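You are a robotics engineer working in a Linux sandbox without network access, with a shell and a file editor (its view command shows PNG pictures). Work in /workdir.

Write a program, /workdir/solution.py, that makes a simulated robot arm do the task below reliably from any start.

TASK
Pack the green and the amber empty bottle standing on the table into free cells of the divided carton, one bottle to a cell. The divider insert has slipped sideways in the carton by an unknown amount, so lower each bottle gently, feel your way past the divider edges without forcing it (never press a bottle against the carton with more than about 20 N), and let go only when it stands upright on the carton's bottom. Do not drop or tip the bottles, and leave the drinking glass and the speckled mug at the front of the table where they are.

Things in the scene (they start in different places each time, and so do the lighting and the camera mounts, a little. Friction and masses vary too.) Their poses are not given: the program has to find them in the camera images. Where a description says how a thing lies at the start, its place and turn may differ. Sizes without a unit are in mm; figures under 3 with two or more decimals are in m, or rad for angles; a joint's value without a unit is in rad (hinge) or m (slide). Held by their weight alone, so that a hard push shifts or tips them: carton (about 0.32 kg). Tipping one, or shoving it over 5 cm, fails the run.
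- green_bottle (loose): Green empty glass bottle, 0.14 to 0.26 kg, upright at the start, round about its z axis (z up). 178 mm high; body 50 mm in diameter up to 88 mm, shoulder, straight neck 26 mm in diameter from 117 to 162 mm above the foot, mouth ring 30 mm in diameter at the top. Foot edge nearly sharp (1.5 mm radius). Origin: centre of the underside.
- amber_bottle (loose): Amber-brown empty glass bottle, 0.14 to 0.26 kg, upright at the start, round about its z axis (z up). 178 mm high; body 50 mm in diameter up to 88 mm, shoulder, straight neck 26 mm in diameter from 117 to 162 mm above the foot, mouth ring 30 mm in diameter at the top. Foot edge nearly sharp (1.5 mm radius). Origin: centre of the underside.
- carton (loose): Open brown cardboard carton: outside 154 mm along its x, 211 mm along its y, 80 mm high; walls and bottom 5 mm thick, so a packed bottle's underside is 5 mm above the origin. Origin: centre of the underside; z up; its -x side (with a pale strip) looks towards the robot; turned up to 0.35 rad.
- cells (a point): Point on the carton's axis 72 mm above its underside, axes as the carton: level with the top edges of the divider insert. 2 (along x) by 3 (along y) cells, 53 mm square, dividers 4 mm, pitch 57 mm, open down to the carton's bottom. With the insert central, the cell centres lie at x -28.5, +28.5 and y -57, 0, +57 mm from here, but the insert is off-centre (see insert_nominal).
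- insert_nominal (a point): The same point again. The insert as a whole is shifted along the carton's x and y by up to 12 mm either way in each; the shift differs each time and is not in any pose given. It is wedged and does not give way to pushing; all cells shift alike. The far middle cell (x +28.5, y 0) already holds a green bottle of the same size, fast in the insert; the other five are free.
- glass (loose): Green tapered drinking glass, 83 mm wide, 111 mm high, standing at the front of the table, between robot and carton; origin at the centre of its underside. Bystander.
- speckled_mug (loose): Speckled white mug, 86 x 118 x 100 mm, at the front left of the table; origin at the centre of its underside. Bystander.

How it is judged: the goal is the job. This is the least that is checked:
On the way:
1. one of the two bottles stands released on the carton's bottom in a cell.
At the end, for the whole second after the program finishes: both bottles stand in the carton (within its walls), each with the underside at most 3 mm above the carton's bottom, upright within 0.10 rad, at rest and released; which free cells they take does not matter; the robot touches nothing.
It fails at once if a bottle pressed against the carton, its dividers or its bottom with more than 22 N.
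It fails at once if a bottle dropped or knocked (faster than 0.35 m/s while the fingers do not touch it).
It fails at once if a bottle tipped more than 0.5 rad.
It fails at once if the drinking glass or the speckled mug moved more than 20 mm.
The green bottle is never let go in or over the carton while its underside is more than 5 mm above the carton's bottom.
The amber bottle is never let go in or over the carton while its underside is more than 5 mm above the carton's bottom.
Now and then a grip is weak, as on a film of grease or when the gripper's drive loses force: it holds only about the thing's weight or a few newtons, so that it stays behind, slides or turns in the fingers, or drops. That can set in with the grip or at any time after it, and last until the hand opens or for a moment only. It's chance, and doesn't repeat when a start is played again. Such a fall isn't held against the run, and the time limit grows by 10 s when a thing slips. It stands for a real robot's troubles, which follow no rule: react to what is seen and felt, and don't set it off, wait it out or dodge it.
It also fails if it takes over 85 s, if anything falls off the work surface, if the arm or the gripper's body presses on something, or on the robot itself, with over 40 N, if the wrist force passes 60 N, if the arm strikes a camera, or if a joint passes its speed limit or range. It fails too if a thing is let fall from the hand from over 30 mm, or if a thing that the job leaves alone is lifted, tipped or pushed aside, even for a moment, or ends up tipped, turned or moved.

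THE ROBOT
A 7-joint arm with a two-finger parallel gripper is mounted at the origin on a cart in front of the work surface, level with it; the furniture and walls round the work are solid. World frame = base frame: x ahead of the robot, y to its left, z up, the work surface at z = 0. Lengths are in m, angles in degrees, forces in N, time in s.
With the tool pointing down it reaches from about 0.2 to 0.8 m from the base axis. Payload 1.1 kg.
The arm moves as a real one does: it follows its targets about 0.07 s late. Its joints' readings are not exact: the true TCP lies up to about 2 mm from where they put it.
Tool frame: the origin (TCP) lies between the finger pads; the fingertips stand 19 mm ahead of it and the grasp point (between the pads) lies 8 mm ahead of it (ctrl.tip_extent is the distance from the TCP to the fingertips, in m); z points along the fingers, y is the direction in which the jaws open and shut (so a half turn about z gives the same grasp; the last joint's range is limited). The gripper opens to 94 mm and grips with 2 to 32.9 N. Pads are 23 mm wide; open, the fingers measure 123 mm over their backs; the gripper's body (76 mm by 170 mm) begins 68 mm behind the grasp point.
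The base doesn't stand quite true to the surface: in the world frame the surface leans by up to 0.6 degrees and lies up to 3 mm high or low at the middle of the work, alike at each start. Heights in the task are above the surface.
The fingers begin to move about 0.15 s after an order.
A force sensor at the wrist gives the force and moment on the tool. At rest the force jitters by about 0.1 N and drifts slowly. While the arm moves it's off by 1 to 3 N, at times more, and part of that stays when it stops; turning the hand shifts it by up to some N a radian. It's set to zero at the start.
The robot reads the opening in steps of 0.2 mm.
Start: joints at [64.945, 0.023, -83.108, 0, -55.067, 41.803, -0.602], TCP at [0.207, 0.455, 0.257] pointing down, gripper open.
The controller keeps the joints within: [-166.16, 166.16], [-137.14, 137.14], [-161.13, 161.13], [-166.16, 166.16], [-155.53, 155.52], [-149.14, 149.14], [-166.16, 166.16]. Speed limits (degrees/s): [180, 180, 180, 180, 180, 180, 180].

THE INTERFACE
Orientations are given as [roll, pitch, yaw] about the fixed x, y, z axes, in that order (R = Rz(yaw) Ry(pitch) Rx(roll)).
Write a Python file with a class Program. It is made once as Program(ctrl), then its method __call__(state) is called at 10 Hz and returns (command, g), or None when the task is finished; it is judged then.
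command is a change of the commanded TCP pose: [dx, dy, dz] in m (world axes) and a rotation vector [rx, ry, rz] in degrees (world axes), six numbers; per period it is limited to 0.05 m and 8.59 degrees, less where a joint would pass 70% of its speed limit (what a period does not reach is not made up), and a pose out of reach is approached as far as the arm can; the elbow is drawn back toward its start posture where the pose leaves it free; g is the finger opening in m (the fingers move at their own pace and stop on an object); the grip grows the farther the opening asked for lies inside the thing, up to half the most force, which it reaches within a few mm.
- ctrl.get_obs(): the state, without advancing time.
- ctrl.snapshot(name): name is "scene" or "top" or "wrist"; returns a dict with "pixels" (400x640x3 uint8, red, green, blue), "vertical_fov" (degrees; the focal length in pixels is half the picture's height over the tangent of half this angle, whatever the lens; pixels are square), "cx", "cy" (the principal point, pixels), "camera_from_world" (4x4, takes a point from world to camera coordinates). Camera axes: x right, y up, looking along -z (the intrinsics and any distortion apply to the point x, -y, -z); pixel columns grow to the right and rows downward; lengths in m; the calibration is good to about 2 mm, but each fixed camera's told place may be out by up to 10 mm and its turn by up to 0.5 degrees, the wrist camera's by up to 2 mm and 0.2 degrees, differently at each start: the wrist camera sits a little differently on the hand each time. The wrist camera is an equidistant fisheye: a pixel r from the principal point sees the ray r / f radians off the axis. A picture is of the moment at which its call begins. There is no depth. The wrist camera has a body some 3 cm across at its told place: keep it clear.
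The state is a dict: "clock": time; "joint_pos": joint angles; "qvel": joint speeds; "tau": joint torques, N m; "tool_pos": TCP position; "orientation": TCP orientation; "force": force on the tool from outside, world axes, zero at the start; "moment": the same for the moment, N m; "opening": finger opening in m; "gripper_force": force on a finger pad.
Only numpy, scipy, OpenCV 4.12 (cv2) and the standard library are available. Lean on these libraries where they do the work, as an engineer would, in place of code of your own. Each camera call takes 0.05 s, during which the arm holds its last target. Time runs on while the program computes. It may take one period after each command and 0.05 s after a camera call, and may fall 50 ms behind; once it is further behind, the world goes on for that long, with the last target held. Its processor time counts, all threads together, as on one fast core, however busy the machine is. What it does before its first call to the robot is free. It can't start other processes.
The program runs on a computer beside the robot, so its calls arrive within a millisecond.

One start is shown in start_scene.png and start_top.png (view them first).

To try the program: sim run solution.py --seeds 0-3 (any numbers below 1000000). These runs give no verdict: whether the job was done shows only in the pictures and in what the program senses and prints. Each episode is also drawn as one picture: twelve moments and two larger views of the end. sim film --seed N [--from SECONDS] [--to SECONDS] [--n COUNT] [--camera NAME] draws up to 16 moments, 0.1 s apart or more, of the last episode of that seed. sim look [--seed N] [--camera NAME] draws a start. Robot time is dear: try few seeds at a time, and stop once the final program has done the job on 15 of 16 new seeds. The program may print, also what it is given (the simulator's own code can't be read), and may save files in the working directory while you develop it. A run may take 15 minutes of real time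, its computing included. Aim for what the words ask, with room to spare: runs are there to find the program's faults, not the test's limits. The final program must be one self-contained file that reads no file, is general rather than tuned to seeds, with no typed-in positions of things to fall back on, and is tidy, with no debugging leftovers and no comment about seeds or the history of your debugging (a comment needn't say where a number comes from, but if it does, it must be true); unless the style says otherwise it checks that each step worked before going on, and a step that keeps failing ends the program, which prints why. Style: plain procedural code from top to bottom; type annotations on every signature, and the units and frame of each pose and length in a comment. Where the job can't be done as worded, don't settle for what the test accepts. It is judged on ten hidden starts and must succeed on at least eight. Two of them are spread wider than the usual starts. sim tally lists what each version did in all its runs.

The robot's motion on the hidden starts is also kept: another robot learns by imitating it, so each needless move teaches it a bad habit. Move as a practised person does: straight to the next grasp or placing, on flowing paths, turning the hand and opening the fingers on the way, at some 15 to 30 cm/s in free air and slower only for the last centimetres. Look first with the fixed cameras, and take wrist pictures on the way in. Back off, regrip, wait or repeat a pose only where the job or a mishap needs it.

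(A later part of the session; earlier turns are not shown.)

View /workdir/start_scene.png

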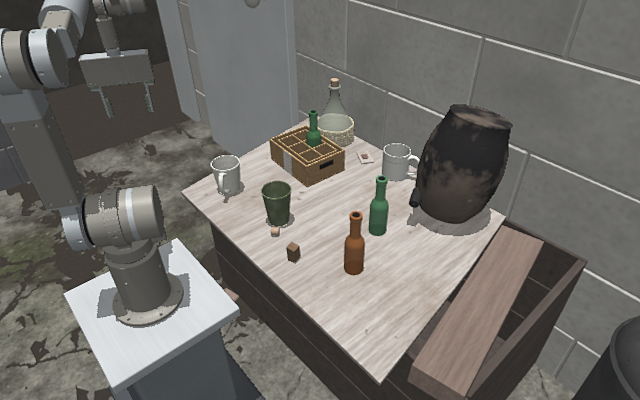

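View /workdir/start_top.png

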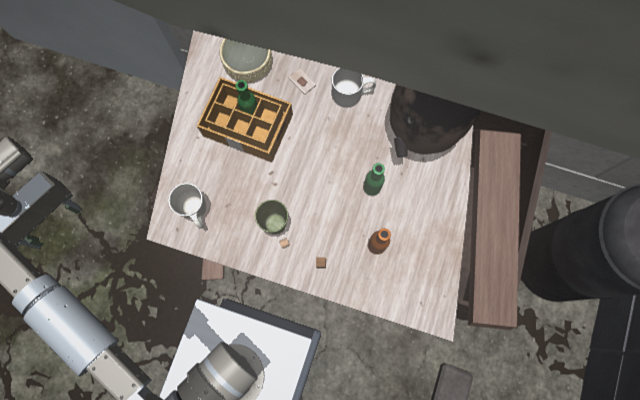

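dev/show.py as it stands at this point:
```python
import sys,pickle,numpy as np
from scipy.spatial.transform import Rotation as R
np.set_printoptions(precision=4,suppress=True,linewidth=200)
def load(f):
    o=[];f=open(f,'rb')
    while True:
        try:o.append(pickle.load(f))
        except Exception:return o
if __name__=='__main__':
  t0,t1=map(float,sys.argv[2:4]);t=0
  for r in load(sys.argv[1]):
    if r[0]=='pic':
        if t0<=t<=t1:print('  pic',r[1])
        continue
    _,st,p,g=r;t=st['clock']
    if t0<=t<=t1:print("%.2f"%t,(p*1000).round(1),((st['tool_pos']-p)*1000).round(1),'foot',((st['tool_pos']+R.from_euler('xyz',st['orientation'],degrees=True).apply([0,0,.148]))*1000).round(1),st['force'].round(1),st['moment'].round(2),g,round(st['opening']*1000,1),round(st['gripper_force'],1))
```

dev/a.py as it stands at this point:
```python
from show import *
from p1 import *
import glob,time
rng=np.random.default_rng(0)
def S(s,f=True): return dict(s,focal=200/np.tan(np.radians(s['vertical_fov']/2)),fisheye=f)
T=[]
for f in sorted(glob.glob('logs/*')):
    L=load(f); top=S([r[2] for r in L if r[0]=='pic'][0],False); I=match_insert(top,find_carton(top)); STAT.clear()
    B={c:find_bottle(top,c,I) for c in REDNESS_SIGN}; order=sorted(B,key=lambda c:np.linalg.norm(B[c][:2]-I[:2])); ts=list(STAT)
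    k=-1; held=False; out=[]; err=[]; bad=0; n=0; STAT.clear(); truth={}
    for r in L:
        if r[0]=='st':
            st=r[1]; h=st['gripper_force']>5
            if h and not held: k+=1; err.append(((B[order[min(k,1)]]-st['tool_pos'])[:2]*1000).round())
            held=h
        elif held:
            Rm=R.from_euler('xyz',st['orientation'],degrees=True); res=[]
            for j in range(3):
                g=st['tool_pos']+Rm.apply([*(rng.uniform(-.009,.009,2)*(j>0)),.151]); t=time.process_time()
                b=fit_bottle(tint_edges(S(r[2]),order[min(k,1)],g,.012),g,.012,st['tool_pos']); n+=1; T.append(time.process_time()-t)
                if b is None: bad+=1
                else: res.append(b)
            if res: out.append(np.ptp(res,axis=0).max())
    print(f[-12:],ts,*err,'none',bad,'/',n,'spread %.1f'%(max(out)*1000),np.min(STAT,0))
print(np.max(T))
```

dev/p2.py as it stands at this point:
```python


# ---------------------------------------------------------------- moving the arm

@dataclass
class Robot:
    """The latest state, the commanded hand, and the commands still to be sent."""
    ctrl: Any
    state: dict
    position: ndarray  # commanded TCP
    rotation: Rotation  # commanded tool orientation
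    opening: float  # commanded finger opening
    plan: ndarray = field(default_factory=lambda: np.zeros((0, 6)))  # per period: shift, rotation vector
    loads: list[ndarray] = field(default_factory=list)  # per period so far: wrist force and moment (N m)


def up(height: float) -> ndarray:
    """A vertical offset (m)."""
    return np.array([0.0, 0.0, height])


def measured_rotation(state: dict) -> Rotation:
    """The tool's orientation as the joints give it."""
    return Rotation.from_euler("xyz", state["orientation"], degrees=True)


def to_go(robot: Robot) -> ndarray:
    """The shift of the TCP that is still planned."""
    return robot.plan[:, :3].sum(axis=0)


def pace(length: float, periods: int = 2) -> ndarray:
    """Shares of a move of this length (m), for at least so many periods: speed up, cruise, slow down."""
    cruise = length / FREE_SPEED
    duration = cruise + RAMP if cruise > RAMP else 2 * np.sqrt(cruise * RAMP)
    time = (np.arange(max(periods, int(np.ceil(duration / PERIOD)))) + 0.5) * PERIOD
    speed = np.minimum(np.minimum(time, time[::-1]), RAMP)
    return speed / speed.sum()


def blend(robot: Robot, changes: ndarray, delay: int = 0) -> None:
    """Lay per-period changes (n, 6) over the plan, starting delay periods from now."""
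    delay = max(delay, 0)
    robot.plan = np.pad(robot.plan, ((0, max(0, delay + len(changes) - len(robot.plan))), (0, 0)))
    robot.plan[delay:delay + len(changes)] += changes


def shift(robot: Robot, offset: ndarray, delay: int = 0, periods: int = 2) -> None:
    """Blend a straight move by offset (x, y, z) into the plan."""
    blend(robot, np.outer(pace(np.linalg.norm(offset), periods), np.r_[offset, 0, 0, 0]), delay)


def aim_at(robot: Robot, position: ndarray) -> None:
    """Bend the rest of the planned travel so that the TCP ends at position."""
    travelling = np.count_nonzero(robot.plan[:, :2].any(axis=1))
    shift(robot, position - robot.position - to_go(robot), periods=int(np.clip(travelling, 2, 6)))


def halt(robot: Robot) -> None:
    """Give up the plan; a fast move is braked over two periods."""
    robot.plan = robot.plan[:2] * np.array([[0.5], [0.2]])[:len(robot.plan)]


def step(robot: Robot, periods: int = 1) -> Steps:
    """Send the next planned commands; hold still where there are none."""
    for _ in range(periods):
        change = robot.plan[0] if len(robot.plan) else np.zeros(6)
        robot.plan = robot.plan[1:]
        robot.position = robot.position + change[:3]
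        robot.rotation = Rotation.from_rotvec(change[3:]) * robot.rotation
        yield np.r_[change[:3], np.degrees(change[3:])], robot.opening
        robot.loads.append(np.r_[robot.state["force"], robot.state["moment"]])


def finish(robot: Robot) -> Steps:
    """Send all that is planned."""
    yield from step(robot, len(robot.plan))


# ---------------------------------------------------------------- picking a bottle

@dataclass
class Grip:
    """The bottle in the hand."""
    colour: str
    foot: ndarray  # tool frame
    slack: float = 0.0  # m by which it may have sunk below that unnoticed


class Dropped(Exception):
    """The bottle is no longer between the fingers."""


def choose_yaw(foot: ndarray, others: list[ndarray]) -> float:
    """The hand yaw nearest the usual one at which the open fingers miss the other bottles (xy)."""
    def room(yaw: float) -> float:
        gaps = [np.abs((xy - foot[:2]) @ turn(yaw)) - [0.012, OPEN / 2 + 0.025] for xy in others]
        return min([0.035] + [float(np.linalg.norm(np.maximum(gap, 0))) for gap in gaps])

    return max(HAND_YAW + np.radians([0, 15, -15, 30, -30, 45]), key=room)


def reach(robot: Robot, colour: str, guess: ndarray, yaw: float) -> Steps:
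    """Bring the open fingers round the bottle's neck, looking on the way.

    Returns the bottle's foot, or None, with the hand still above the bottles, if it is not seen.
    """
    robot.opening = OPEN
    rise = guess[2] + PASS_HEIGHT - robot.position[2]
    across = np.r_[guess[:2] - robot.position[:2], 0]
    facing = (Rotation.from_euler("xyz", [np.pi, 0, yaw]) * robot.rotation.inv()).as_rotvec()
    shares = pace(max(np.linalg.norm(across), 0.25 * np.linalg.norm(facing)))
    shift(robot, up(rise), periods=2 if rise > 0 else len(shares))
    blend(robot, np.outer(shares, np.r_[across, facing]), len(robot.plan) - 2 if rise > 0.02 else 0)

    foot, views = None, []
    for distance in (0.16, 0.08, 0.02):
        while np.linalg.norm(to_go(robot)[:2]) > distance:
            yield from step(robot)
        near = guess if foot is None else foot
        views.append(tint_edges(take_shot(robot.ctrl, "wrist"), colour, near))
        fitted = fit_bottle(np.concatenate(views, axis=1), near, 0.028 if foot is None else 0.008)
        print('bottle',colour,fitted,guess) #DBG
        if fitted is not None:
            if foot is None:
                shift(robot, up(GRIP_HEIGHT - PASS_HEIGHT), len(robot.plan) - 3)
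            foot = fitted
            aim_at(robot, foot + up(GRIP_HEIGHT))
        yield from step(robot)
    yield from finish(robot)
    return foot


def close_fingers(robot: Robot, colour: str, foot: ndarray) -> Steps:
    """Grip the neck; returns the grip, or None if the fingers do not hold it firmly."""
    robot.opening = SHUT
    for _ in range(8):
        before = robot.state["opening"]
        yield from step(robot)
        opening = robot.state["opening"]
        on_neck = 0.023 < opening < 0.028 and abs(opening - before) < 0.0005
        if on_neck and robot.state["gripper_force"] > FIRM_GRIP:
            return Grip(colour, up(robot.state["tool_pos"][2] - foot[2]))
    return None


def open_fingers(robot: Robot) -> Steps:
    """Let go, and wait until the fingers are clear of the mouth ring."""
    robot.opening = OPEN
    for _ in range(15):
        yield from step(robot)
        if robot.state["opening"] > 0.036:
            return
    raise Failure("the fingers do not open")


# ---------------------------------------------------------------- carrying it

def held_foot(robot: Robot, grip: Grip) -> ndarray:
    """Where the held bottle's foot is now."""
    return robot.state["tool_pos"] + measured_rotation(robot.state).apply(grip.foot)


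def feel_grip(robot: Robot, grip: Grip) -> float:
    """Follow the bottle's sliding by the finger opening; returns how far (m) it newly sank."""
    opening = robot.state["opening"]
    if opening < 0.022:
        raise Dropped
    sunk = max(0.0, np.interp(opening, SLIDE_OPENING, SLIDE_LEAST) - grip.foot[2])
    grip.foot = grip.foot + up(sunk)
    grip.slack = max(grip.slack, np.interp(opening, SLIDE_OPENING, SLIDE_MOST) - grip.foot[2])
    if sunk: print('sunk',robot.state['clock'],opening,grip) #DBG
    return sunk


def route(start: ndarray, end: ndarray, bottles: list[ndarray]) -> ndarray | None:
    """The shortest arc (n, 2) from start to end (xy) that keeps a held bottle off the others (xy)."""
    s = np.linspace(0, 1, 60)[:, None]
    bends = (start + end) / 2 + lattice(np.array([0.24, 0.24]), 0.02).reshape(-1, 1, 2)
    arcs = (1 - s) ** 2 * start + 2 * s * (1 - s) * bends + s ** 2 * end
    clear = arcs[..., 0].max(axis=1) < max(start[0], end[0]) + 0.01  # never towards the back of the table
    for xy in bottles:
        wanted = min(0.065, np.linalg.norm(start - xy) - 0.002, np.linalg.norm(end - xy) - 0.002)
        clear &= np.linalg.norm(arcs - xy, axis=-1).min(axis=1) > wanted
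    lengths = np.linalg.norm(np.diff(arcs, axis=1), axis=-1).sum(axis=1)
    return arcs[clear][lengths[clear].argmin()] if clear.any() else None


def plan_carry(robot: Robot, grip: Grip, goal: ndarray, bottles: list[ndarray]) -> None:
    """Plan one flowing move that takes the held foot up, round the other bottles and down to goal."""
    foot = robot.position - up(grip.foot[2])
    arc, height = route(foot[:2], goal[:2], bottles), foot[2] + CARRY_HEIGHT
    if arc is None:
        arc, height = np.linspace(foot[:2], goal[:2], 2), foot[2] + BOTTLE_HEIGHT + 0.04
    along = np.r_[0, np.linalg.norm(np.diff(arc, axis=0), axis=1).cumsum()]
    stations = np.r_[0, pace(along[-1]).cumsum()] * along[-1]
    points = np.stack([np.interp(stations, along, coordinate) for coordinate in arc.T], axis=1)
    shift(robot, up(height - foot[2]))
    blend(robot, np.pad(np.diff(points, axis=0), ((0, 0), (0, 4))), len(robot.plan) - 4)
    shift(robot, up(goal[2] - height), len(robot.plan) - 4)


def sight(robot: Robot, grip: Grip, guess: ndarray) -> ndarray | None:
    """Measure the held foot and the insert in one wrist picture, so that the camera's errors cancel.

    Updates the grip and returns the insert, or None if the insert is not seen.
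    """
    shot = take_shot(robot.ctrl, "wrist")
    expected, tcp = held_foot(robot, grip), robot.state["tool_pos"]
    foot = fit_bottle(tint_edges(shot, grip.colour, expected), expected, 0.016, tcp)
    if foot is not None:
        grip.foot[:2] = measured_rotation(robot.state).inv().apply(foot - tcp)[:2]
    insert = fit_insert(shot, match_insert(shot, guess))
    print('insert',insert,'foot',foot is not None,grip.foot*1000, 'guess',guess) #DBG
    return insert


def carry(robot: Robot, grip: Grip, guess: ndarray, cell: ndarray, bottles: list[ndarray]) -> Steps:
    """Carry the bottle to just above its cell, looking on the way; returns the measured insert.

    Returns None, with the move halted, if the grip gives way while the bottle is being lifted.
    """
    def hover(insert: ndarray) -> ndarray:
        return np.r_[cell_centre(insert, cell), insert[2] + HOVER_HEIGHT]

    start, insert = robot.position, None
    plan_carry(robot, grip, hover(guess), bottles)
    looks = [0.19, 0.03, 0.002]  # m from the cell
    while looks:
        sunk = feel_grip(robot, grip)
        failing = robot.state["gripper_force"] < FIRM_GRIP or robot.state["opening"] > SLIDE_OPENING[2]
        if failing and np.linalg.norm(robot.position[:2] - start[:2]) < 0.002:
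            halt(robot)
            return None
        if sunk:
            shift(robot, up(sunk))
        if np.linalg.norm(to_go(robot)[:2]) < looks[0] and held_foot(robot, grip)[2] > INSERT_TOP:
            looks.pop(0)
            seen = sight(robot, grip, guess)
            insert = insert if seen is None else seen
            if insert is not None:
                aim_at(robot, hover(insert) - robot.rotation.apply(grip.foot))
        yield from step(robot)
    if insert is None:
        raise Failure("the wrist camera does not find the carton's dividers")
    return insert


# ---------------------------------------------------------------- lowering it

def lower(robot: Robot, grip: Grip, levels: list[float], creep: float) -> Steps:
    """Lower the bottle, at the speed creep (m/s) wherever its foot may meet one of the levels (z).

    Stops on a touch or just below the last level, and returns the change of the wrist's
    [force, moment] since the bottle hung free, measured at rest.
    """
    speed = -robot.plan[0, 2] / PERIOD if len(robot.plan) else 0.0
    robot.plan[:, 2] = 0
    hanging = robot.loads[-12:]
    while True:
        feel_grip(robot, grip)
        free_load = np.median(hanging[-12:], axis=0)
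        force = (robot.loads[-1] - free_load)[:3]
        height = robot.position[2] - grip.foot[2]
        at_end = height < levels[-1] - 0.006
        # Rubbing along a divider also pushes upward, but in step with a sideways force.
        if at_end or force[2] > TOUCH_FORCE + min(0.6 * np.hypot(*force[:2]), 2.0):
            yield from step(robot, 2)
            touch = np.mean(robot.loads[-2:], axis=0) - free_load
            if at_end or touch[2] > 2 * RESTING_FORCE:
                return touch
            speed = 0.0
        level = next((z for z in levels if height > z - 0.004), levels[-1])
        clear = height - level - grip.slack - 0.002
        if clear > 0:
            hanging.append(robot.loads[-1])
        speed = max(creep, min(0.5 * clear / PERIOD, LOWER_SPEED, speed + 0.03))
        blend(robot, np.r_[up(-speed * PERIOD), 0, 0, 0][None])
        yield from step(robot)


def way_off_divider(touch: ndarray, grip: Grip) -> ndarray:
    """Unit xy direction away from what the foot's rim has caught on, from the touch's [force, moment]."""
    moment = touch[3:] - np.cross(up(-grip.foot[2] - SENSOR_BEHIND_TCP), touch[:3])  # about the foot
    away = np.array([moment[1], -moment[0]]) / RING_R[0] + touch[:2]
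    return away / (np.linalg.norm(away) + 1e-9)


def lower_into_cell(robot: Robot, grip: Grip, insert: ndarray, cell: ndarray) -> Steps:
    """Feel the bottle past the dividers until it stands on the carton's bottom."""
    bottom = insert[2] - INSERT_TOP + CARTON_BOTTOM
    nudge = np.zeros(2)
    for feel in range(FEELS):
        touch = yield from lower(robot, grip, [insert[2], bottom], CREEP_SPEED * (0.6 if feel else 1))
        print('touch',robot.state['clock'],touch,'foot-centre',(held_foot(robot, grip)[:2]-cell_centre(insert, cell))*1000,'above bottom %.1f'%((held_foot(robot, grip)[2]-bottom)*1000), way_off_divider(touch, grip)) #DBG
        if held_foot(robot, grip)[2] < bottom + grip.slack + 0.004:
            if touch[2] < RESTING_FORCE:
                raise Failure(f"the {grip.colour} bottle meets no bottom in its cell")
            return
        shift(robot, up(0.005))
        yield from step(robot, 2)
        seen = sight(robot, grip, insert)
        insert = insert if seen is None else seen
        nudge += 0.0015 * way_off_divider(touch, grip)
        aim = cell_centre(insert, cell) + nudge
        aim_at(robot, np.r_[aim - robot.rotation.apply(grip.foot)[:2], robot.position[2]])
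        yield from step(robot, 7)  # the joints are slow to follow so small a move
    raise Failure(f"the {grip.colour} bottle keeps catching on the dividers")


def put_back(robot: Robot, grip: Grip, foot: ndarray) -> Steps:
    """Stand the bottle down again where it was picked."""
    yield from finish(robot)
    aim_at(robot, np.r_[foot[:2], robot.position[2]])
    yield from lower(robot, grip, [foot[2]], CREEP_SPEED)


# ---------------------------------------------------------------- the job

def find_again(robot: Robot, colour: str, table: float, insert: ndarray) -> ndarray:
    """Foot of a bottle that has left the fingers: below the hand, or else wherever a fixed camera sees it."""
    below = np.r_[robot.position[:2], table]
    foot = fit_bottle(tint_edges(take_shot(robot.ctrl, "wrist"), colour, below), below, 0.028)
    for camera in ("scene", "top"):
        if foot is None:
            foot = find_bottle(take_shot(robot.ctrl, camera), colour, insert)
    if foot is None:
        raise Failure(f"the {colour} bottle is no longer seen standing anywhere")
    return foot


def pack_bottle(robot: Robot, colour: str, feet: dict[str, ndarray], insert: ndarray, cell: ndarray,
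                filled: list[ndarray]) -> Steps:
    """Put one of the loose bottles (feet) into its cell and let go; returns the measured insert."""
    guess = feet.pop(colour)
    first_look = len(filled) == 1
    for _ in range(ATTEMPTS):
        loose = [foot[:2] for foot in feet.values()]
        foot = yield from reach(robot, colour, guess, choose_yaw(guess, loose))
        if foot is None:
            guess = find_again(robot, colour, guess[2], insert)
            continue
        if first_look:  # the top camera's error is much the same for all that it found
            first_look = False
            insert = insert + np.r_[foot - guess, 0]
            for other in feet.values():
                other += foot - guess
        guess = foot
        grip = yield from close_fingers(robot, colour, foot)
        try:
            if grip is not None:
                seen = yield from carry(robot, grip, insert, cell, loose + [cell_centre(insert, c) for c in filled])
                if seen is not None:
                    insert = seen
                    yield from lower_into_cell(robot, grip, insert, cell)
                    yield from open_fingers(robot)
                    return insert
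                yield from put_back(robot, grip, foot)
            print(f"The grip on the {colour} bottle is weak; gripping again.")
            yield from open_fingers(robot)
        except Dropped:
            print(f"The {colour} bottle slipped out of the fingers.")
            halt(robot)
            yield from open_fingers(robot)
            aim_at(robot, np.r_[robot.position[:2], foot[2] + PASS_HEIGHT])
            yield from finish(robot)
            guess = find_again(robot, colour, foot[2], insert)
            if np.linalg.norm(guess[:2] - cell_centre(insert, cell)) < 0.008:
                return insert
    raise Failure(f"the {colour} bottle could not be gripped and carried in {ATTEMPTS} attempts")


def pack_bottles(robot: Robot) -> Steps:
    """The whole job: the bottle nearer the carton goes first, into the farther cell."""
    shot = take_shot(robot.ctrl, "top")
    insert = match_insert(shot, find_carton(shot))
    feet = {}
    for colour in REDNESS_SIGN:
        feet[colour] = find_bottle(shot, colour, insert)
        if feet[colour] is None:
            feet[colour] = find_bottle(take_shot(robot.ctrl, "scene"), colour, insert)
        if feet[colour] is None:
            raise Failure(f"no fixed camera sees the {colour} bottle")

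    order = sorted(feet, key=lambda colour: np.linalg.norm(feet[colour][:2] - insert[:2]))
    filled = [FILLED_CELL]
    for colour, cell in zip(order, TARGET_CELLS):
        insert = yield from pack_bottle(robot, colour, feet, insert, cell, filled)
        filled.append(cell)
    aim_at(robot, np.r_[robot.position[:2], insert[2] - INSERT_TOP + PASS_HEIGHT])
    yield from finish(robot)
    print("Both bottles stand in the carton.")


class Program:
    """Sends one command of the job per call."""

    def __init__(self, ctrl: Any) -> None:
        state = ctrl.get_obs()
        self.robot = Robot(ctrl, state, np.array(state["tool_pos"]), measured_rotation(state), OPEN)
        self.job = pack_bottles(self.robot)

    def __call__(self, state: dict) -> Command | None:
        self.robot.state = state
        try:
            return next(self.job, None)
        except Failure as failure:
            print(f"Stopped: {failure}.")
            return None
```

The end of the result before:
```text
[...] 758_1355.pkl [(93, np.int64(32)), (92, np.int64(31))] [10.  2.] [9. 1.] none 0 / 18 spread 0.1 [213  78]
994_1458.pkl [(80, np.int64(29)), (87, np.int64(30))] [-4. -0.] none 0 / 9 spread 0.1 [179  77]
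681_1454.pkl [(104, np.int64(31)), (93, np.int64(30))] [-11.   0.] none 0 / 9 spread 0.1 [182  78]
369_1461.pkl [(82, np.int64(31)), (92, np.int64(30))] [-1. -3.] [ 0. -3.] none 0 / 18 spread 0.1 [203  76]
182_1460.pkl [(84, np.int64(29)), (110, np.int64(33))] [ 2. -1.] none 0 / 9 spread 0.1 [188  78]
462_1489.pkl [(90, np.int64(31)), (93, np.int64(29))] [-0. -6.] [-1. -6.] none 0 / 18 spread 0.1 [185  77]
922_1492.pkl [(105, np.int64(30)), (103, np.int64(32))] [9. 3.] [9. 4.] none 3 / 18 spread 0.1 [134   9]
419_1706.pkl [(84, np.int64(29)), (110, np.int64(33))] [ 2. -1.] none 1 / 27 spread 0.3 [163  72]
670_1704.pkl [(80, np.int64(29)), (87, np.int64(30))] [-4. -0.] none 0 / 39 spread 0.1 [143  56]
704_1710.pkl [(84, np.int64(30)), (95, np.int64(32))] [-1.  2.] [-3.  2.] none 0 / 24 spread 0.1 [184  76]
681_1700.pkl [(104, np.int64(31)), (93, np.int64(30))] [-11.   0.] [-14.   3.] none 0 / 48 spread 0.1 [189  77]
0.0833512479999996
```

```bash
cd /workdir; python3 - <<'E'
s=open('dev/p2.py').read()
def rep(a,b):
    global s
    assert a in s,a
    s=s.replace(a,b)
rep('''        near = guess if foot is None else foot
        views.append(tint_edges(take_shot(robot.ctrl, "wrist"), colour, near))
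        fitted = fit_bottle(np.concatenate(views, axis=1), near, 0.028 if foot is None else 0.008)
''','''        near, within = (guess, 0.028) if foot is None else (foot, 0.008)
        views.append(tint_edges(take_shot(robot.ctrl, "wrist"), colour, near, within))
        fitted = fit_bottle(np.concatenate(views, axis=1), near, within)
''')
rep("fit_bottle(tint_edges(shot, grip.colour, expected), expected, 0.016, tcp)","fit_bottle(tint_edges(shot, grip.colour, expected, 0.012), expected, 0.012, tcp)")
rep('colour, below), below, 0.028)','colour, below, 0.028), below, 0.028)')
i=s.index('def lower(');j=s.index('def way_off')
s=s[:i]+'''def lower(robot: Robot, grip: Grip, levels: list[float]) -> Steps:
    """Lower the bottle, creeping wherever its foot may meet one of the levels (z, highest first).

    Stops on a touch or just below the last level, and returns the change of the wrist's
    [force, moment] since the bottle hung free, measured at rest.
    """
    speed = -robot.plan[0, 2] / PERIOD if len(robot.plan) else 0.0
    robot.plan[:, 2] = 0
    hanging = robot.loads[-5:]
    while True:
        feel_grip(robot, grip)
        free_load = np.median(hanging[-12:], axis=0)
        force = (np.array(robot.loads[-3:]) - free_load)[:, :3]
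        # Rubbing along a divider also pushes upward, but in step with a sideways force.
        support = force[:, 2] - np.minimum(0.6 * np.hypot(force[:, 0], force[:, 1]), 2.0)
        height = robot.position[2] - grip.foot[2]
        near_end, at_end = height < levels[-1] + grip.slack + 0.004, height < levels[-1] - 0.006
        # In a slippery grip a caught bottle slides up, and pushes back with little more than its weight.
        sliding_up = support.min() > RESTING_FORCE and not near_end
        if at_end or sliding_up or support[-1] > TOUCH_FORCE:
            yield from step(robot, 2)
            touch = np.mean(robot.loads[-2:], axis=0) - free_load
            if at_end or touch[2] > RESTING_FORCE * (2 if near_end else 1):
                return touch
            speed = 0.0
        level = next((z for z in levels if height > z - 0.004), levels[-1])
        clear = height - level - grip.slack - 0.002
        if clear > 0:
            hanging.append(robot.loads[-1])
        most = min(speed + 0.03, LOWER_SPEED) if support[-2:].min() < RESTING_FORCE else 0.0
        if 0.002<level-height+0.004<0.003 and level>levels[-1]: print('entry',((held_foot(robot,grip)[:2]-DBG[0])*1000).round(1)) #DBG
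        speed = max(CREEP_SPEED, min(0.5 * clear / PERIOD, most))
        blend(robot, np.r_[up(-speed * PERIOD), 0, 0, 0][None])
        yield from step(robot)

DBG=[0] #DBG

'''+s[j:]
rep('''    for feel in range(FEELS):
        touch = yield from lower(robot, grip, [insert[2], bottom], CREEP_SPEED * (0.6 if feel else 1))
''','''    for _ in range(FEELS):
        DBG[0]=cell_centre(insert, cell)+nudge #DBG
        touch = yield from lower(robot, grip, [insert[2], bottom])
''')
i=s.index("        shift(robot, up(0.005))");j=s.index('    raise Failure(f"the {grip.colour} bottle keeps')
s=s[:i]+'''        # The touch may have pushed the bottle up in the fingers, by as much as the hand went too low.
        pushed_up = np.clip(insert[2] - held_foot(robot, grip)[2], 0, 0.01)
        grip.foot, grip.slack = grip.foot - up(pushed_up), grip.slack + pushed_up
        nudge += 0.0015 * way_off_divider(touch, grip)
        # Rise to the hover again: the joints stick, and follow a shorter move poorly.
        robot.plan = robot.plan[:0]
        shift(robot, up(insert[2] + HOVER_HEIGHT + grip.foot[2] - robot.position[2]))
        yield from finish(robot)
        seen = sight(robot, grip, insert)
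        insert = insert if seen is None else seen
        aim_at(robot, hover(insert, cell) + np.r_[nudge, 0] - robot.rotation.apply(grip.foot))
        yield from step(robot, 4)
'''+s[j:]
rep("[foot[2]], CREEP_SPEED)","[foot[2]])")
rep('''    def hover(insert: ndarray) -> ndarray:
        return np.r_[cell_centre(insert, cell), insert[2] + HOVER_HEIGHT]

''','')
rep("hover(guess)","hover(guess, cell)"); rep("hover(insert) -","hover(insert, cell) -")
rep('''def route(''','''def hover(insert: ndarray, cell: ndarray) -> ndarray:
    """Where the foot is brought to above a cell (insert frame) before it is lowered."""
    return np.r_[cell_centre(insert, cell), insert[2] + HOVER_HEIGHT]


def route(''')
open('dev/p2.py','w').write(s)
E
sed -i 's/_off=0.005/_off=0.0045/' dev/off.py
cat dev/p1.py dev/p2.py dev/wrap.py dev/off.py > dev/run.py; sim run dev/run.py --seeds 4,5,7,11 >out.txt; grep -v -e '^    insert' -e drawn -e '^    bottle' out.txt
```

```text
seed 4: ran (39.74 s, 0.14 s of it while the program computed)
  peaks (forces smoothed over 0.04 s; joint_speed as a share of its limit): {'wrist_N': 7.24, 'joint_speed': 0.2}
  printed:
    OFF [ 4.4196 -0.8467  0.      0.    ]
    /workdir/logs/18599428240_1907.pkl
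    entry [ 0.5 -0.1]
    touch 8.3917 [-0.7736  0.8096  6.1308  0.0839  0.2317  0.0002] foot-centre [1.2215 0.2972] above bottom 67.7 [-0.0197  0.9998]
    entry [0.7 0.3]
    touch 11.3417 [-1.855   0.683   6.7474  0.076   0.2746  0.0097] foot-centre [1.5847 2.2602] above bottom 67.5 [-0.9102  0.4141]
    entry [0.5 0.6]
    touch 14.2917 [-0.7766  0.0651  4.7925  0.0434  0.1541  0.0121] foot-centre [-0.2994  3.3218] above bottom 67.0 [-0.9606 -0.278 ]
    entry [0.9 0.1]
    touch 19.4417 [-2.6078 -0.6643  8.2048 -0.2068  0.524  -0.0079] foot-centre [-1.9148  1.8904] above bottom 1.6 [-0.9998  0.0189]
    entry [0.5 0.1]
    touch 29.5417 [-1.2893 -0.2918  6.3097 -0.2477  0.3492 -0.0213] foot-centre [0.6865 0.1075] above bottom 67.8 [-0.2569  0.9664]
    entry [ 0.5 -0.2]
    touch 32.2917 [-1.7117 -1.3815  5.8883 -0.2384  0.2963 -0.0288] foot-centre [0.1958 1.9464] above bottom 67.7 [-0.777  -0.6295]
    entry [0.2 0.9]
    touch 37.3417 [-1.9609  0.0388  4.1805 -0.0501  0.4364 -0.0099] foot-centre [-0.9262  0.7472] above bottom 1.8 [-0.9319  0.3626]
    Both bottles stand in the carton.
seed 5: ran (30.88 s, 0.13 s of it while the program computed)
  peaks (forces smoothed over 0.04 s; joint_speed as a share of its limit): {'wrist_N': 7.9, 'joint_speed': 0.26}
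  printed:
    OFF [3.8463 2.3358 0.     0.    ]
    /workdir/logs/18599419825_1909.pkl
    entry [0.4 0.1]
    touch 9.0833 [-1.1144  0.11    5.1546  0.0021  0.0996 -0.003 ] foot-centre [1.0315 0.3252] above bottom 68.4 [-0.9915  0.13  ]
    entry [0.4 0.2]
    touch 14.1333 [-1.2108 -0.597   4.6787 -0.162   0.2578  0.0136] foot-centre [-0.6399  0.4691] above bottom 1.8 [-0.9849 -0.1734]
    entry [0.4 0.4]
    touch 23.2333 [-2.0108 -0.3709  6.9047 -0.1285  0.3609 -0.0006] foot-centre [0.813  0.0294] above bottom 67.8 [-0.998   0.0637]
    entry [ 0.4 -0.3]
    touch 28.4833 [-2.1796 -2.7559  5.2436 -0.514   0.4813 -0.0195] foot-centre [-1.007 -0.156] above bottom 1.9 [-0.4881 -0.8728]
    Both bottles stand in the carton.
seed 7: ran (30.42 s, 0.17 s of it while the program computed)
  peaks (forces smoothed over 0.04 s; joint_speed as a share of its limit): {'wrist_N': 6.94, 'joint_speed': 0.24}
  printed:
    OFF [-4.4144  0.8736  0.      0.    ]
    /workdir/logs/18599464885_1914.pkl
    entry [ 0.5 -0. ]
    touch 8.825 [ 0.5188 -0.7623  4.0048 -0.125   0.0667  0.0107] foot-centre [1.212  0.2085] above bottom 66.5 [ 0.9033 -0.4291]
    entry [0.2 0.8]
    touch 14.075 [-0.6256 -1.8323  8.2124 -0.3571  0.1989  0.0057] foot-centre [ 2.2745 -0.1481] above bottom 1.7 [ 0.0464 -0.9989]
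    entry [ 0.5 -0. ]
    touch 23.175 [-0.0656 -0.9682  4.9355 -0.2495  0.1469  0.0144] foot-centre [ 1.1235 -0.2713] above bottom 69.4 [ 0.9436 -0.331 ]
    entry [ 0.5 -0.2]
    touch 28.025 [-0.5882 -0.8247  4.7638 -0.164   0.1676  0.006 ] foot-centre [ 2.2671 -0.1213] above bottom 3.7 [-0.1268 -0.9919]
    Both bottles stand in the carton.
seed 11: ran (30.7 s, 0.15 s of it while the program computed)
  peaks (forces smoothed over 0.04 s; joint_speed as a share of its limit): {'wrist_N': 7.94, 'joint_speed': 0.27}
  printed:
    OFF [ 1.1322 -4.3553  0.      0.    ]
    /workdir/logs/18599502034_1916.pkl
    entry [0.4 0. ]
    touch 9.0 [-0.6338  0.3072  6.7407  0.0209  0.2117 -0.0074] foot-centre [1.4099 0.2125] above bottom 68.9 [0.2575 0.9663]
    entry [0.5 0.1]
    touch 13.95 [-0.7191  0.2528  3.8296 -0.087   0.1725 -0.0124] foot-centre [1.247  1.7832] above bottom 3.1 [-0.2697  0.9629]
    entry [0.4 0.3]
    touch 23.05 [-0.6846  0.2872  6.0755 -0.0389  0.2296 -0.0222] foot-centre [0.9953 0.0084] above bottom 66.7 [0.1697 0.9855]
    entry [0.4 0.1]
    touch 28.3 [-1.3603  1.7123  7.9316  0.2785  0.2779  0.0307] foot-centre [1.4779 1.7345] above bottom 1.9 [-0.4881  0.8728]
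    Both bottles stand in the carton.
4 run
```

```bash
cd /workdir; cat dev/p1.py dev/p2.py dev/wrap.py > dev/run.py; sim run dev/run.py --seeds 12-23 >out.txt; grep -v -e '^    insert \[.*True' -e drawn -e '^    bottle [a-z]* \[' -e printed out.txt | sed 's/(forces.*limit)//' | cut -c1-170
cat > dev/grips.py <<'E'
from show import *
import re
for f in re.findall(r'/workdir/logs/\S+',open('/workdir/out.txt').read()):
    S=[r[1] for r in load(f) if r[0]=='st']
    w=[(round(s['clock'],1),round(s['opening']*1000,1),round(s['gripper_force'])) for s,n in zip(S,S[1:]) if s['opening']<.0295 and n['opening']<.0295 and (s['gripper_force']<14.5 or s['opening']>.026)]
    if w: print(f,len(w),w[:3],w[-1])
E
python3 dev/grips.py
```

```text
seed 12: ran (25.48 s, 0.13 s of it while the program computed)
  peaks : {'wrist_N': 8.06, 'joint_speed': 0.27}
    /workdir/logs/18709492879_1997.pkl
    entry [ 0.6 -0.1]
    touch 11.5833 [-1.4337 -1.1456  5.0306 -0.2161  0.2542  0.0044] foot-centre [0.6397 0.6619] above bottom 1.6 [-0.8086 -0.5884]
    entry [0.3 0.4]
    touch 23.0833 [-1.1459 -1.2002  5.3117 -0.2086  0.3146 -0.001 ] foot-centre [0.7915 0.5559] above bottom 1.1 [-0.2092 -0.9779]
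    Both bottles stand in the carton.
seed 13: ran (24.57 s, 0.12 s of it while the program computed)
  peaks : {'wrist_N': 4.59, 'joint_speed': 0.24}
    /workdir/logs/18709565874_2002.pkl
    entry [0.4 0.1]
    touch 11.575 [-0.9681 -0.0432  3.1029 -0.0505  0.1681  0.0001] foot-centre [1.1772 0.9188] above bottom 3.1 [-0.9587  0.2843]
    entry [0.4 0.9]
    touch 22.175 [-0.4515 -0.5871  6.918  -0.1088  0.1731 -0.0017] foot-centre [1.5627 0.2902] above bottom 1.1 [ 0.4578 -0.8891]
    Both bottles stand in the carton.
seed 14: ran (23.55 s, 0.1 s of it while the program computed)
  peaks : {'wrist_N': 6.8, 'joint_speed': 0.2}
    /workdir/logs/18709492893_2000.pkl
    entry [0.4 0.1]
    touch 10.75 [-1.3608 -0.7893  8.6015 -0.1696  0.2947  0.0055] foot-centre [0.9488 0.8663] above bottom 1.5 [-0.8607 -0.5091]
    entry [0.4 0.8]
    touch 21.15 [-0.8943 -0.224   4.3969 -0.1473  0.1965 -0.0007] foot-centre [ 1.1202 -0.6597] above bottom 1.0 [-0.6872  0.7265]
    Both bottles stand in the carton.
seed 15: ran (16.14 s, 0.14 s of it while the program computed)
  peaks : {'wrist_N': 15.4, 'joint_speed': 0.26}
    /workdir/logs/18709557853_2004.pkl
    sunk 3.8417 0.026927999999999997 Grip(colour='green', foot=array([0.    , 0.    , 0.1571]), slack=np.float64(0.0050000000000000044))
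    entry [0.2 0.5]
    touch 8.3917 [-3.0775  1.5363 17.806   0.41    0.6334  0.0182] foot-centre [3.3844 0.4094] above bottom 51.2 [-0.9793  0.2026]
    sunk 9.4417 0.026927999999999997 Grip(colour='green', foot=array([0.0078, 0.0052, 0.1571]), slack=np.float64(0.015000000000000005))
    entry [ 0.5 -0. ]
    touch 14.8417 [-0.045   0.0725 -0.3387 -0.0066  0.0051 -0.0051] foot-centre [-1.2044  1.1193] above bottom -5.6 [-0.2919  0.9564]
    Stopped: the green bottle meets no bottom in its cell.
seed 16: ran (24.69 s, 0.14 s of it while the program computed)
  peaks : {'wrist_N': 7.74, 'joint_speed': 0.23}
    /workdir/logs/18754590480_2033.pkl
    entry [0.3 0.5]
    touch 10.9917 [-0.2895 -0.8312  5.3741 -0.2261  0.0574  0.0011] foot-centre [1.1574 0.469 ] above bottom 2.1 [-0.7564 -0.6541]
    entry [0.3 0.6]
    touch 22.2917 [-2.4814 -0.708   8.7955 -0.2321  0.3863  0.0058] foot-centre [ 0.9417 -0.0401] above bottom 1.4 [-0.9989  0.0466]
    Both bottles stand in the carton.
seed 17: ran (24.82 s, 0.17 s of it while the program computed)
  peaks : {'wrist_N': 3.61, 'joint_speed': 0.22}
    /workdir/logs/18758240900_2041.pkl
    entry [0.4 0.1]
    touch 11.1167 [-0.8955 -0.6465  4.0759 -0.1373  0.2481 -0.0089] foot-centre [0.7314 0.7594] above bottom 1.8 [-0.3747 -0.9271]
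    entry [ 0.4 -0.1]
    touch 22.4167 [-1.1489 -0.0075  4.0595 -0.0961  0.2334 -0.007 ] foot-centre [ 0.8525 -0.0991] above bottom 1.8 [-0.7759  0.6308]
    Both bottles stand in the carton.
seed 18: ran (25.72 s, 0.17 s of it while the program computed)
  peaks : {'wrist_N': 3.67, 'joint_speed': 0.24}
    /workdir/logs/18759907259_2044.pkl
    entry [0.4 0.3]
    touch 11.9167 [-1.0588 -0.6406  4.0606 -0.1548  0.2309 -0.0073] foot-centre [0.7172 1.0509] above bottom 2.9 [-0.9157 -0.4018]
    entry [0.3 0.9]
    touch 23.3167 [-0.6544 -0.0805  3.8756 -0.0801  0.223  -0.0092] foot-centre [0.9896 0.0538] above bottom 1.7 [0.3982 0.9173]
    Both bottles stand in the carton.
seed 19: ran (30.92 s, 0.12 s of it while the program computed)
  peaks : {'wrist_N': 25.42, 'joint_speed': 0.22}
    /workdir/logs/18759768628_2047.pkl
    sunk 4.125 0.026729999999999997 Grip(colour='green', foot=array([0.    , 0.    , 0.1538]), slack=np.float64(0.007455555555555604))
    entry [0.5 0.2]
    touch 9.375 [-4.9911  0.3398 26.7405  0.0841  0.9042 -0.004 ] foot-centre [5.5016 2.3641] above bottom 54.9 [-0.9995  0.0322]
    sunk 10.425 0.026532 Grip(colour='green', foot=array([0.0057, 0.0036, 0.15  ]), slack=np.float64(0.017455555555555606))
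    entry [0.6 0.4]
    touch 16.325 [-0.7948 -0.0171  3.4568 -0.0945  0.1759 -0.0123] foot-centre [-0.6349  0.5554] above bottom -4.4 [-0.5882  0.8087]
    insert None foot True [  1.8658   1.9619 150.6604] guess [ 0.6008  0.1945  0.0738 -0.3098]
    entry [ 0.7 -0.1]
    touch 28.525 [-1.4719 -0.8848  4.9356 -0.1717  0.2771 -0.0132] foot-centre [ 0.9853 -0.0825] above bottom 4.0 [-0.8683 -0.496 ]
    Both bottles stand in the carton.
seed 20: ran (24.72 s, 0.17 s of it while the program computed)
  peaks : {'wrist_N': 7.11, 'joint_speed': 0.24}
    /workdir/logs/18811712873_2066.pkl
    entry [0.4 0.1]
    touch 11.2167 [-1.1526 -0.6057  4.4644 -0.1316  0.1817  0.0023] foot-centre [0.7093 0.8205] above bottom 1.6 [-0.9548 -0.2972]
    entry [0.4 0.3]
    touch 22.3167 [-1.8423 -0.9415  8.6326 -0.2124  0.3704  0.0001] foot-centre [1.2266 0.1958] above bottom 1.5 [-0.932  -0.3625]
    Both bottles stand in the carton.
seed 21: ran (25.88 s, 0.13 s of it while the program computed)
  peaks : {'wrist_N': 7.58, 'joint_speed': 0.26}
    /workdir/logs/18813629986_2069.pkl
    entry [ 0.6 -0.4]
    touch 11.4833 [-1.2339 -0.7019  4.6018 -0.1842  0.2329  0.0053] foot-centre [0.44   1.0083] above bottom 1.7 [-0.9797 -0.2004]
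    entry [0.4 0.4]
    touch 23.4833 [-1.5034 -0.7363  5.3317 -0.1701  0.3346 -0.014 ] foot-centre [ 0.9988 -0.0592] above bottom 2.2 [-0.9157 -0.402 ]
    Both bottles stand in the carton.
seed 22: ran (24.09 s, 0.14 s of it while the program computed)
  peaks : {'wrist_N': 7.12, 'joint_speed': 0.22}
    /workdir/logs/18827389232_2082.pkl
    entry [0.4 0.1]
    touch 11.4917 [-1.129  -0.6265  4.8798 -0.1961  0.2812 -0.005 ] foot-centre [1.0851 0.1511] above bottom 2.2 [-0.9956  0.0934]
    entry [0.4 0.2]
    touch 21.6917 [-1.0356 -0.3168  7.5102 -0.0974  0.3379 -0.0094] foot-centre [1.1588 0.0118] above bottom 1.4 [0.9987 0.05  ]
    Both bottles stand in the carton.
seed 23: ran (23.67 s, 0.23 s of it while the program computed)
  peaks : {'wrist_N': 6.07, 'joint_speed': 0.22}
    /workdir/logs/18840168813_2090.pkl
    entry [ 0.5 -0.2]
    touch 10.575 [-0.6422 -0.3179  4.2596 -0.1236  0.2272  0.0098] foot-centre [1.0626 0.5393] above bottom 2.0 [0.7654 0.6435]
    entry [0.4 0.7]
    touch 21.275 [-1.3491 -0.385   6.5769 -0.1463  0.2817 -0.0029] foot-centre [1.1732 0.2977] above bottom 1.3 [-0.9746  0.2239]
    Both bottles stand in the carton.
12 run
/workdir/logs/18709557853_2004.pkl 109 [(3.7, 26.9, 15), (3.8, 26.9, 15), (3.9, 26.9, 15)] (14.7, 26.9, 15)
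/workdir/logs/18759768628_2047.pkl 122 [(4.0, 26.7, 16), (4.1, 26.7, 16), (4.2, 26.7, 16)] (16.3, 26.5, 16)
```

```bash
cd /workdir; grep -A22 -e 'seed 15: ran' -e 'seed 19: ran' out.txt | grep -e bottle -e insert | cut -c1-150; python3 dev/show.py logs/18709557853_2004.pkl 3.1 8.5 | awk 'NR<14||NR>42'
cat > dev/a.py <<'E'
from show import *
import cv2
rows=[]
for f in ('logs/18709557853_2004.pkl','logs/18759768628_2047.pkl'):
    P=[r[2] for r in load(f) if r[0]=='pic'][1:8]
    rows.append(np.hstack([cv2.convertScaleAbs(p['pixels'][40:360,250:520,::-1],alpha=1.4) for p in P]))
cv2.imwrite('pics/a.png',np.vstack(rows))
E
python3 dev/a.py
```

View /workdir/pics/a.png

```text
    bottle green [ 0.4307 -0.0654 -0.0045] [ 0.431  -0.0518  0.    ]
    bottle green [ 0.4312 -0.0651 -0.0057] [ 0.431  -0.0518  0.    ]
    bottle green [ 0.4312 -0.0649 -0.0054] [ 0.431  -0.0518  0.    ]
    insert [ 0.658   0.0257  0.0728 -0.3178] foot True [  8.6098   5.117  157.06  ] guess [ 0.652   0.0129  0.0666 -0.32  ]
    insert [ 0.6567  0.0252  0.0742 -0.3172] foot True [  8.5501   5.165  157.06  ] guess [ 0.652   0.0129  0.0666 -0.32  ]
    insert [ 0.6557  0.0243  0.0739 -0.3173] foot True [  8.7042   5.1506 157.06  ] guess [ 0.652   0.0129  0.0666 -0.32  ]
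    insert [ 0.6548  0.0239  0.0751 -0.3167] foot True [  7.8353   5.1611 147.06  ] guess [ 0.6557  0.0243  0.0739 -0.3173]
    Stopped: the green bottle meets no bottom in its cell.
    bottle green [ 0.4803 -0.1185  0.0033] [ 0.4757 -0.1266  0.    ]
    bottle green [ 0.4734 -0.1276 -0.0072] [ 0.4791 -0.1066  0.    ]
    bottle green [ 0.4734 -0.1254 -0.0043] [ 0.4791 -0.1066  0.    ]
    bottle green [ 0.4734 -0.1251 -0.0038] [ 0.4791 -0.1066  0.    ]
    insert [ 0.602   0.1985  0.0741 -0.3081] foot True [  6.5183   4.0241 153.7889] guess [ 0.5967  0.1864  0.0682 -0.295 ]
    insert [ 0.6015  0.1973  0.0739 -0.3092] foot True [  6.497    3.9118 153.7889] guess [ 0.5967  0.1864  0.0682 -0.295 ]
    insert [ 0.6008  0.1945  0.0738 -0.3098] foot True [  6.3681   3.995  153.7889] guess [ 0.5967  0.1864  0.0682 -0.295 ]
    insert [ 0.6     0.194   0.0748 -0.3095] foot True [  5.679    3.5713 143.7889] guess [ 0.6008  0.1945  0.0738 -0.3098]
    bottle amber [ 0.4141 -0.3826 -0.0031] [ 0.4172 -0.3842 -0.0038]
    bottle amber [ 0.4153 -0.3809 -0.0002] [ 0.4172 -0.3842 -0.0038]
    bottle amber [ 0.4169 -0.3788  0.0035] [ 0.4172 -0.3842 -0.0038]
    insert None foot True [  1.8658   1.9619 150.6604] guess [ 0.6008  0.1945  0.0738 -0.3098]
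    insert [ 0.6014  0.1974  0.0737 -0.3075] foot True [  1.7596   2.0113 150.6604] guess [ 0.6008  0.1945  0.0738 -0.3098]
    insert [ 0.6007  0.1941  0.0733 -0.3072] foot True [  1.6779   1.8738 150.6604] guess [ 0.6008  0.1945  0.0738 -0.3098]
3.14 [431.2 -64.9 155. ] [ 0.5  0.6 10.3] foot [432.2 -64.4  17.3] [ 0.4 -0.5 -0.5] [0.03 0.02 0.02] 0.052 52.1 0.0
3.24 [431.2 -64.9 147.2] [0.1 0.6 6. ] foot [431.5 -64.3   5.2] [-0.5  0.5 -0.4] [0.03 0.02 0.02] 0.052 52.1 0.0
3.34 [431.2 -64.9 144.6] [0.  0.7 2.4] foot [431.3 -64.2  -1. ] [-0.4 -0.3  0.1] [0.03 0.02 0.03] 0.052 52.1 0.0
3.44 [431.2 -64.9 144.6] [0.3 0.6 1. ] foot [431.7 -64.3  -2.5] [-0.  -0.2  0.2] [0.03 0.02 0.03] 0.012 52.1 0.0
3.54 [431.2 -64.9 144.6] [0.4 0.6 1. ] foot [431.9 -64.3  -2.4] [-0.1 -0.7  0.3] [0.03 0.02 0.02] 0.012 47.5 0.0
3.64 [431.2 -64.9 144.6] [0.5 0.6 1. ] foot [432.1 -64.3  -2.4] [-0.   0.   0.7] [ 0.08 -0.02  0.01] 0.012 29.9 0.2
3.74 [431.2 -64.9 144.6] [0.4 0.1 0.8] foot [431.9 -65.   -2.6] [-0.3 -0.  -0.7] [0.05 0.01 0.02] 0.012 26.9 15.3
3.84 [431.2 -64.9 144.6] [0.4 0.1 0.8] foot [431.9 -65.   -2.6] [-0.1 -0.5 -0.8] [0.03 0.   0.01] 0.012 26.9 15.3
3.94 [431.2 -64.9 148.5] [ 0.4  0.1 -3.1] foot [431.9 -65.   -2.6] [-0.3 -0.5 -0.7] [0.03 0.   0.01] 0.012 26.9 15.3
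4.04 [431.2 -64.9 160.4] [ -2.3   0.6 -13.5] foot [427.6 -64.3  -1.2] [-0.2 -0.3 -3.5] [0.01 0.03 0.02] 0.012 26.9 15.2
4.14 [431.2 -64.9 175.1] [ -3.1   0.7 -16. ] foot [426.3 -64.1  11.1] [-1.9 -1.5 -2.7] [0.03 0.03 0.02] 0.012 26.9 15.2
4.24 [431.2 -64.9 194. ] [ -0.9   0.3 -15.1] foot [429.5 -64.6  30.9] [ 0.3  0.1 -3. ] [ 0.   -0.02  0.  ] 0.012 26.9 15.3
4.34 [431.2 -64.9 218.3] [ -0.2   0.2 -17. ] foot [430.6 -64.8  53.3] [ 1.3 -1.9 -2.6] [0.02 0.01 0.03] 0.012 26.9 15.3
7.19 [650.5  78.1 233.7] [0.1 0.7 0.3] foot [650.6  78.6  85.9] [ 0.5 -0.9 -2.2] [0.02 0.02 0.02] 0.012 26.9 15.3
7.29 [650.5  78.1 232.7] [0.1 0.7 0.9] foot [650.7  78.7  85.6] [ 0.1 -1.  -1.7] [0.03 0.01 0.02] 0.012 26.9 15.3
7.39 [650.5  78.1 231.7] [0.2 0.7 1.5] foot [651.   78.7  85.2] [ 0.1 -0.9 -2. ] [0.03 0.03 0.03] 0.012 26.9 15.3
7.49 [650.5  78.1 230.7] [0.2 0.3 1.6] foot [651.   78.1  84.3] [ 0.1 -0.7 -1.9] [0.01 0.02 0.01] 0.012 26.9 15.3
7.59 [650.5  78.1 229.7] [0.2 0.3 1.7] foot [651.   78.1  83.3] [-0.  -0.7 -2.1] [0.01 0.02 0.02] 0.012 26.9 15.3
7.69 [650.5  78.1 228.7] [0.2 0.3 1.8] foot [651.1  78.1  82.4] [-0.2 -0.5 -1.9] [0.02 0.03 0.01] 0.012 26.9 15.3
7.79 [650.5  78.1 227.7] [0.2 0.3 1.8] foot [651.1  78.1  81.5] [-0.1 -0.7 -2. ] [0.02 0.   0.01] 0.012 26.9 15.3
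7.89 [650.5  78.1 226.7] [0.2 0.3 2. ] foot [651.1  78.1  80.6] [ 0.1 -0.9 -1.9] [0.02 0.01 0.02] 0.012 26.9 15.3
7.99 [650.5  78.1 222.7] [0.5 0.3 4.3] foot [651.6  78.2  79. ] [-0.2 -0.3 -2. ] [ 0.01 -0.    0.01] 0.012 26.9 15.3
8.09 [650.5  78.1 215.7] [0.6 0.3 6.9] foot [651.9  78.2  74.6] [-0.8  0.3 -1.5] [0.02 0.01 0.02] 0.012 26.9 15.3
8.19 [650.5  78.1 208.7] [0.3 0.4 7.7] foot [651.7  78.3  68.3] [-1.2  0.7  5.2] [0.46 0.07 0.04] 0.012 26.9 15.6
8.29 [650.5  78.1 208.7] [1.7 0.5 6.5] foot [653.7  78.5  67.2] [-3.1  0.9 16. ] [0.44 0.64 0.03] 0.012 26.9 15.2
8.39 [650.5  78.1 208.7] [1.8 0.5 6.5] foot [653.8  78.6  67.2] [-3.1  1.  15.7] [0.42 0.65 0.03] 0.012 26.9 15.2
8.49 [650.5  78.1 210.7] [1.8 0.5 4.5] foot [653.8  78.6  67.2] [-2.9  1.  15.7] [0.42 0.65 0.04] 0.012 26.9 15.2
```

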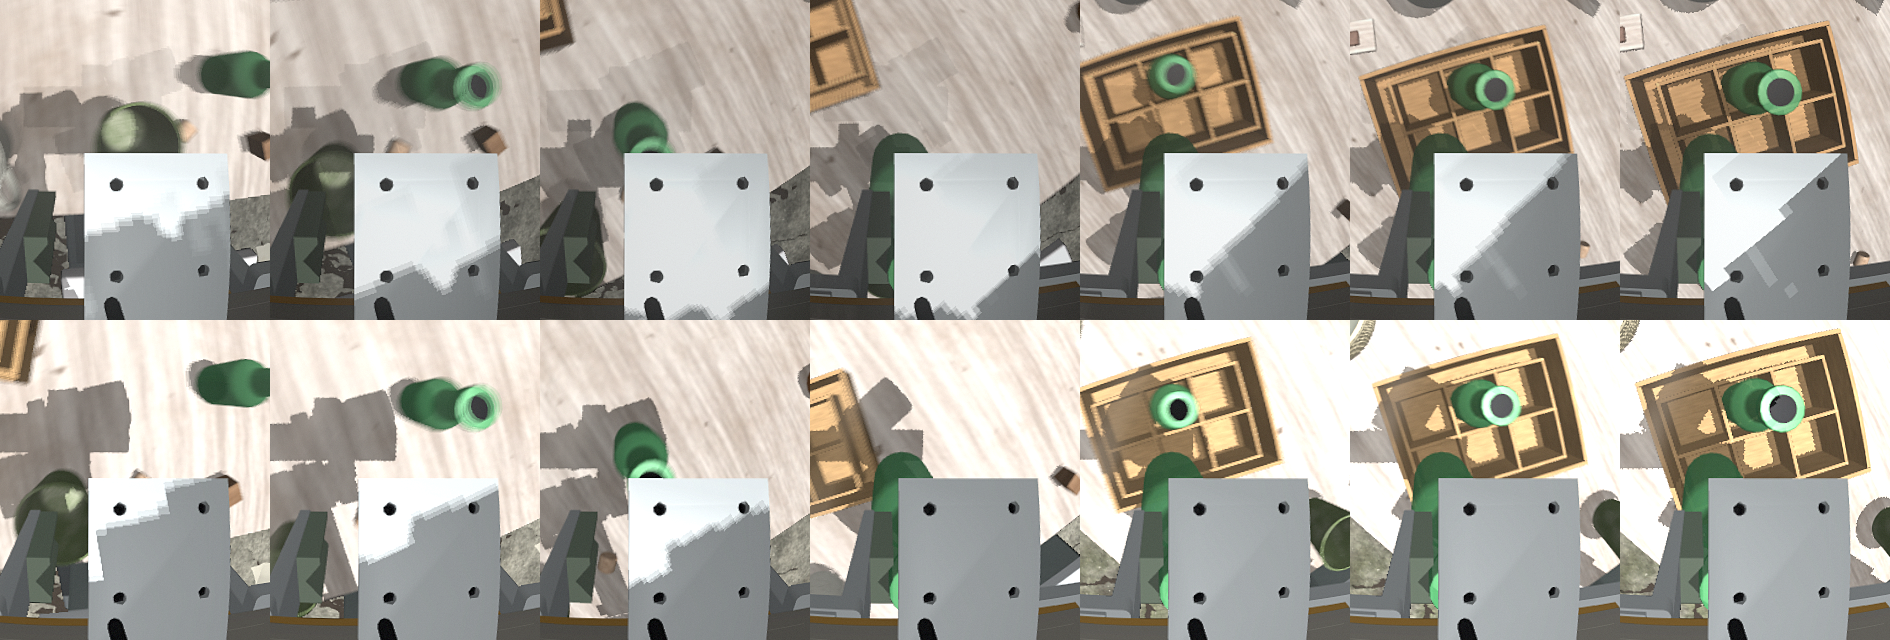

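```bash
cd /workdir; cat > dev/a.py <<'E'
from show import *
import glob
out=[]
for f in sorted(glob.glob('logs/*')):
    S=[r for r in load(f) if r[0]=='st']
    for a,b in zip(S,S[1:]):
        if a[1]['gripper_force']<5<b[1]['gripper_force']: g=b[1]['tool_pos']
        if a[3]<.02<b[3]: p=a[1]['tool_pos']; out.append([*g[:2],*p[:2],(p[2]-g[2]-.005)*1000])
o=np.array(out); print(o[:,4].round(1)); o=o[abs(o[:,4])<5]
A=np.c_[o[:,2:4]-o[:,:2],np.ones(len(o))]; c=np.linalg.lstsq(A,o[:,4],rcond=None)[0]; print(c,(A@c-o[:,4]).std())
E
python3 dev/a.py; grep -h '^    insert \[' out.txt | awk '{print $3,$4,$5}' | paste - - - | head -30
```

```text
[1.2 1.3 0.7 1.2 0.9 1.  0.8 1.4 0.8 1.  1.3 7.6 1.4 1.4 0.3 1.  0.8 2.1 1.6 1.3 0.9 2.2 1.  4.2 1.  1.6 1.5 1.6 0.9 0.8 2.6 0.3 1.3 1.5 0.9 1.3 0.7 1.8 1.7 1.1 1.1 1.4 1.3 1.8 1.3 0.4 0.5 1.1]
[-2.053   4.7904 -0.2824] 0.4388055262257698
0.4949 0.2026 0.0765	0.4948 0.2033 0.0756	0.4947 0.2034 0.0754
0.4948 0.2022 0.0764	0.4949 0.2028 0.0763	0.4948 0.203 0.0763
0.6263 0.0393 0.0742	0.6264 0.0396 0.0748	0.6265 0.0397 0.0752
0.6261 0.0389 0.0744	0.6263 0.0394 0.0745	0.6262 0.0396 0.0744
0.0805 0.0744 0.2558]	0.0807 0.0748 0.2527]	0.0809 0.0747 0.2532]
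0.0801 0.0746 0.2541]	0.0805 0.0746 0.2551]	0.0807 0.0744 0.254
0.658 0.0257 0.0728	0.6567 0.0252 0.0742	0.6557 0.0243 0.0739
0.6548 0.0239 0.0751	0.5221 0.1964 0.0753	0.5223 0.1968 0.0753
0.5222 0.1969 0.0754	0.522 0.1962 0.075	0.5222 0.1966 0.0752
0.5222 0.1966 0.0756	0.655 0.0672 0.0749	0.6549 0.0677 0.0754
0.6547 0.0678 0.0751	0.655 0.0672 0.0745	0.6549 0.0674 0.0752
0.6548 0.0677 0.075	0.5647 0.152 0.0755	0.5653 0.1523 0.076
0.5653 0.1517 0.0753	0.5653 0.1511 0.0759	0.5655 0.1521 0.0755
0.5652 0.1514 0.0752	0.602 0.1985 0.0741	0.6015 0.1973 0.0739
0.6008 0.1945 0.0738	0.6 0.194 0.0748	0.6014 0.1974 0.0737
0.6007 0.1941 0.0733	0.0284 0.0747 0.0181]	0.0285 0.0744 0.0182]
0.0286 0.0744 0.0186]	0.0284 0.0746 0.019	0.0284 0.0746 0.0188]
0.0285 0.0747 0.0187]	0.5499 0.174 0.0745	0.5502 0.1745 0.0749
0.5502 0.1746 0.075	0.5497 0.1739 0.0741	0.5501 0.1741 0.0749
0.5501 0.1744 0.0747	0.5695 -0.012 0.0725	0.5701 -0.0119 0.0731
0.5703 -0.0117 0.0732	0.569 -0.0122 0.073	0.5697 -0.0121 0.073
0.5698 -0.0119 0.0729	0.6178 0.058 0.0751	0.6177 0.0583 0.0756
0.6176 0.0583 0.0755	0.6174 0.0579 0.0748	0.6176 0.058 0.0753
0.6177 0.0581 0.0756
```

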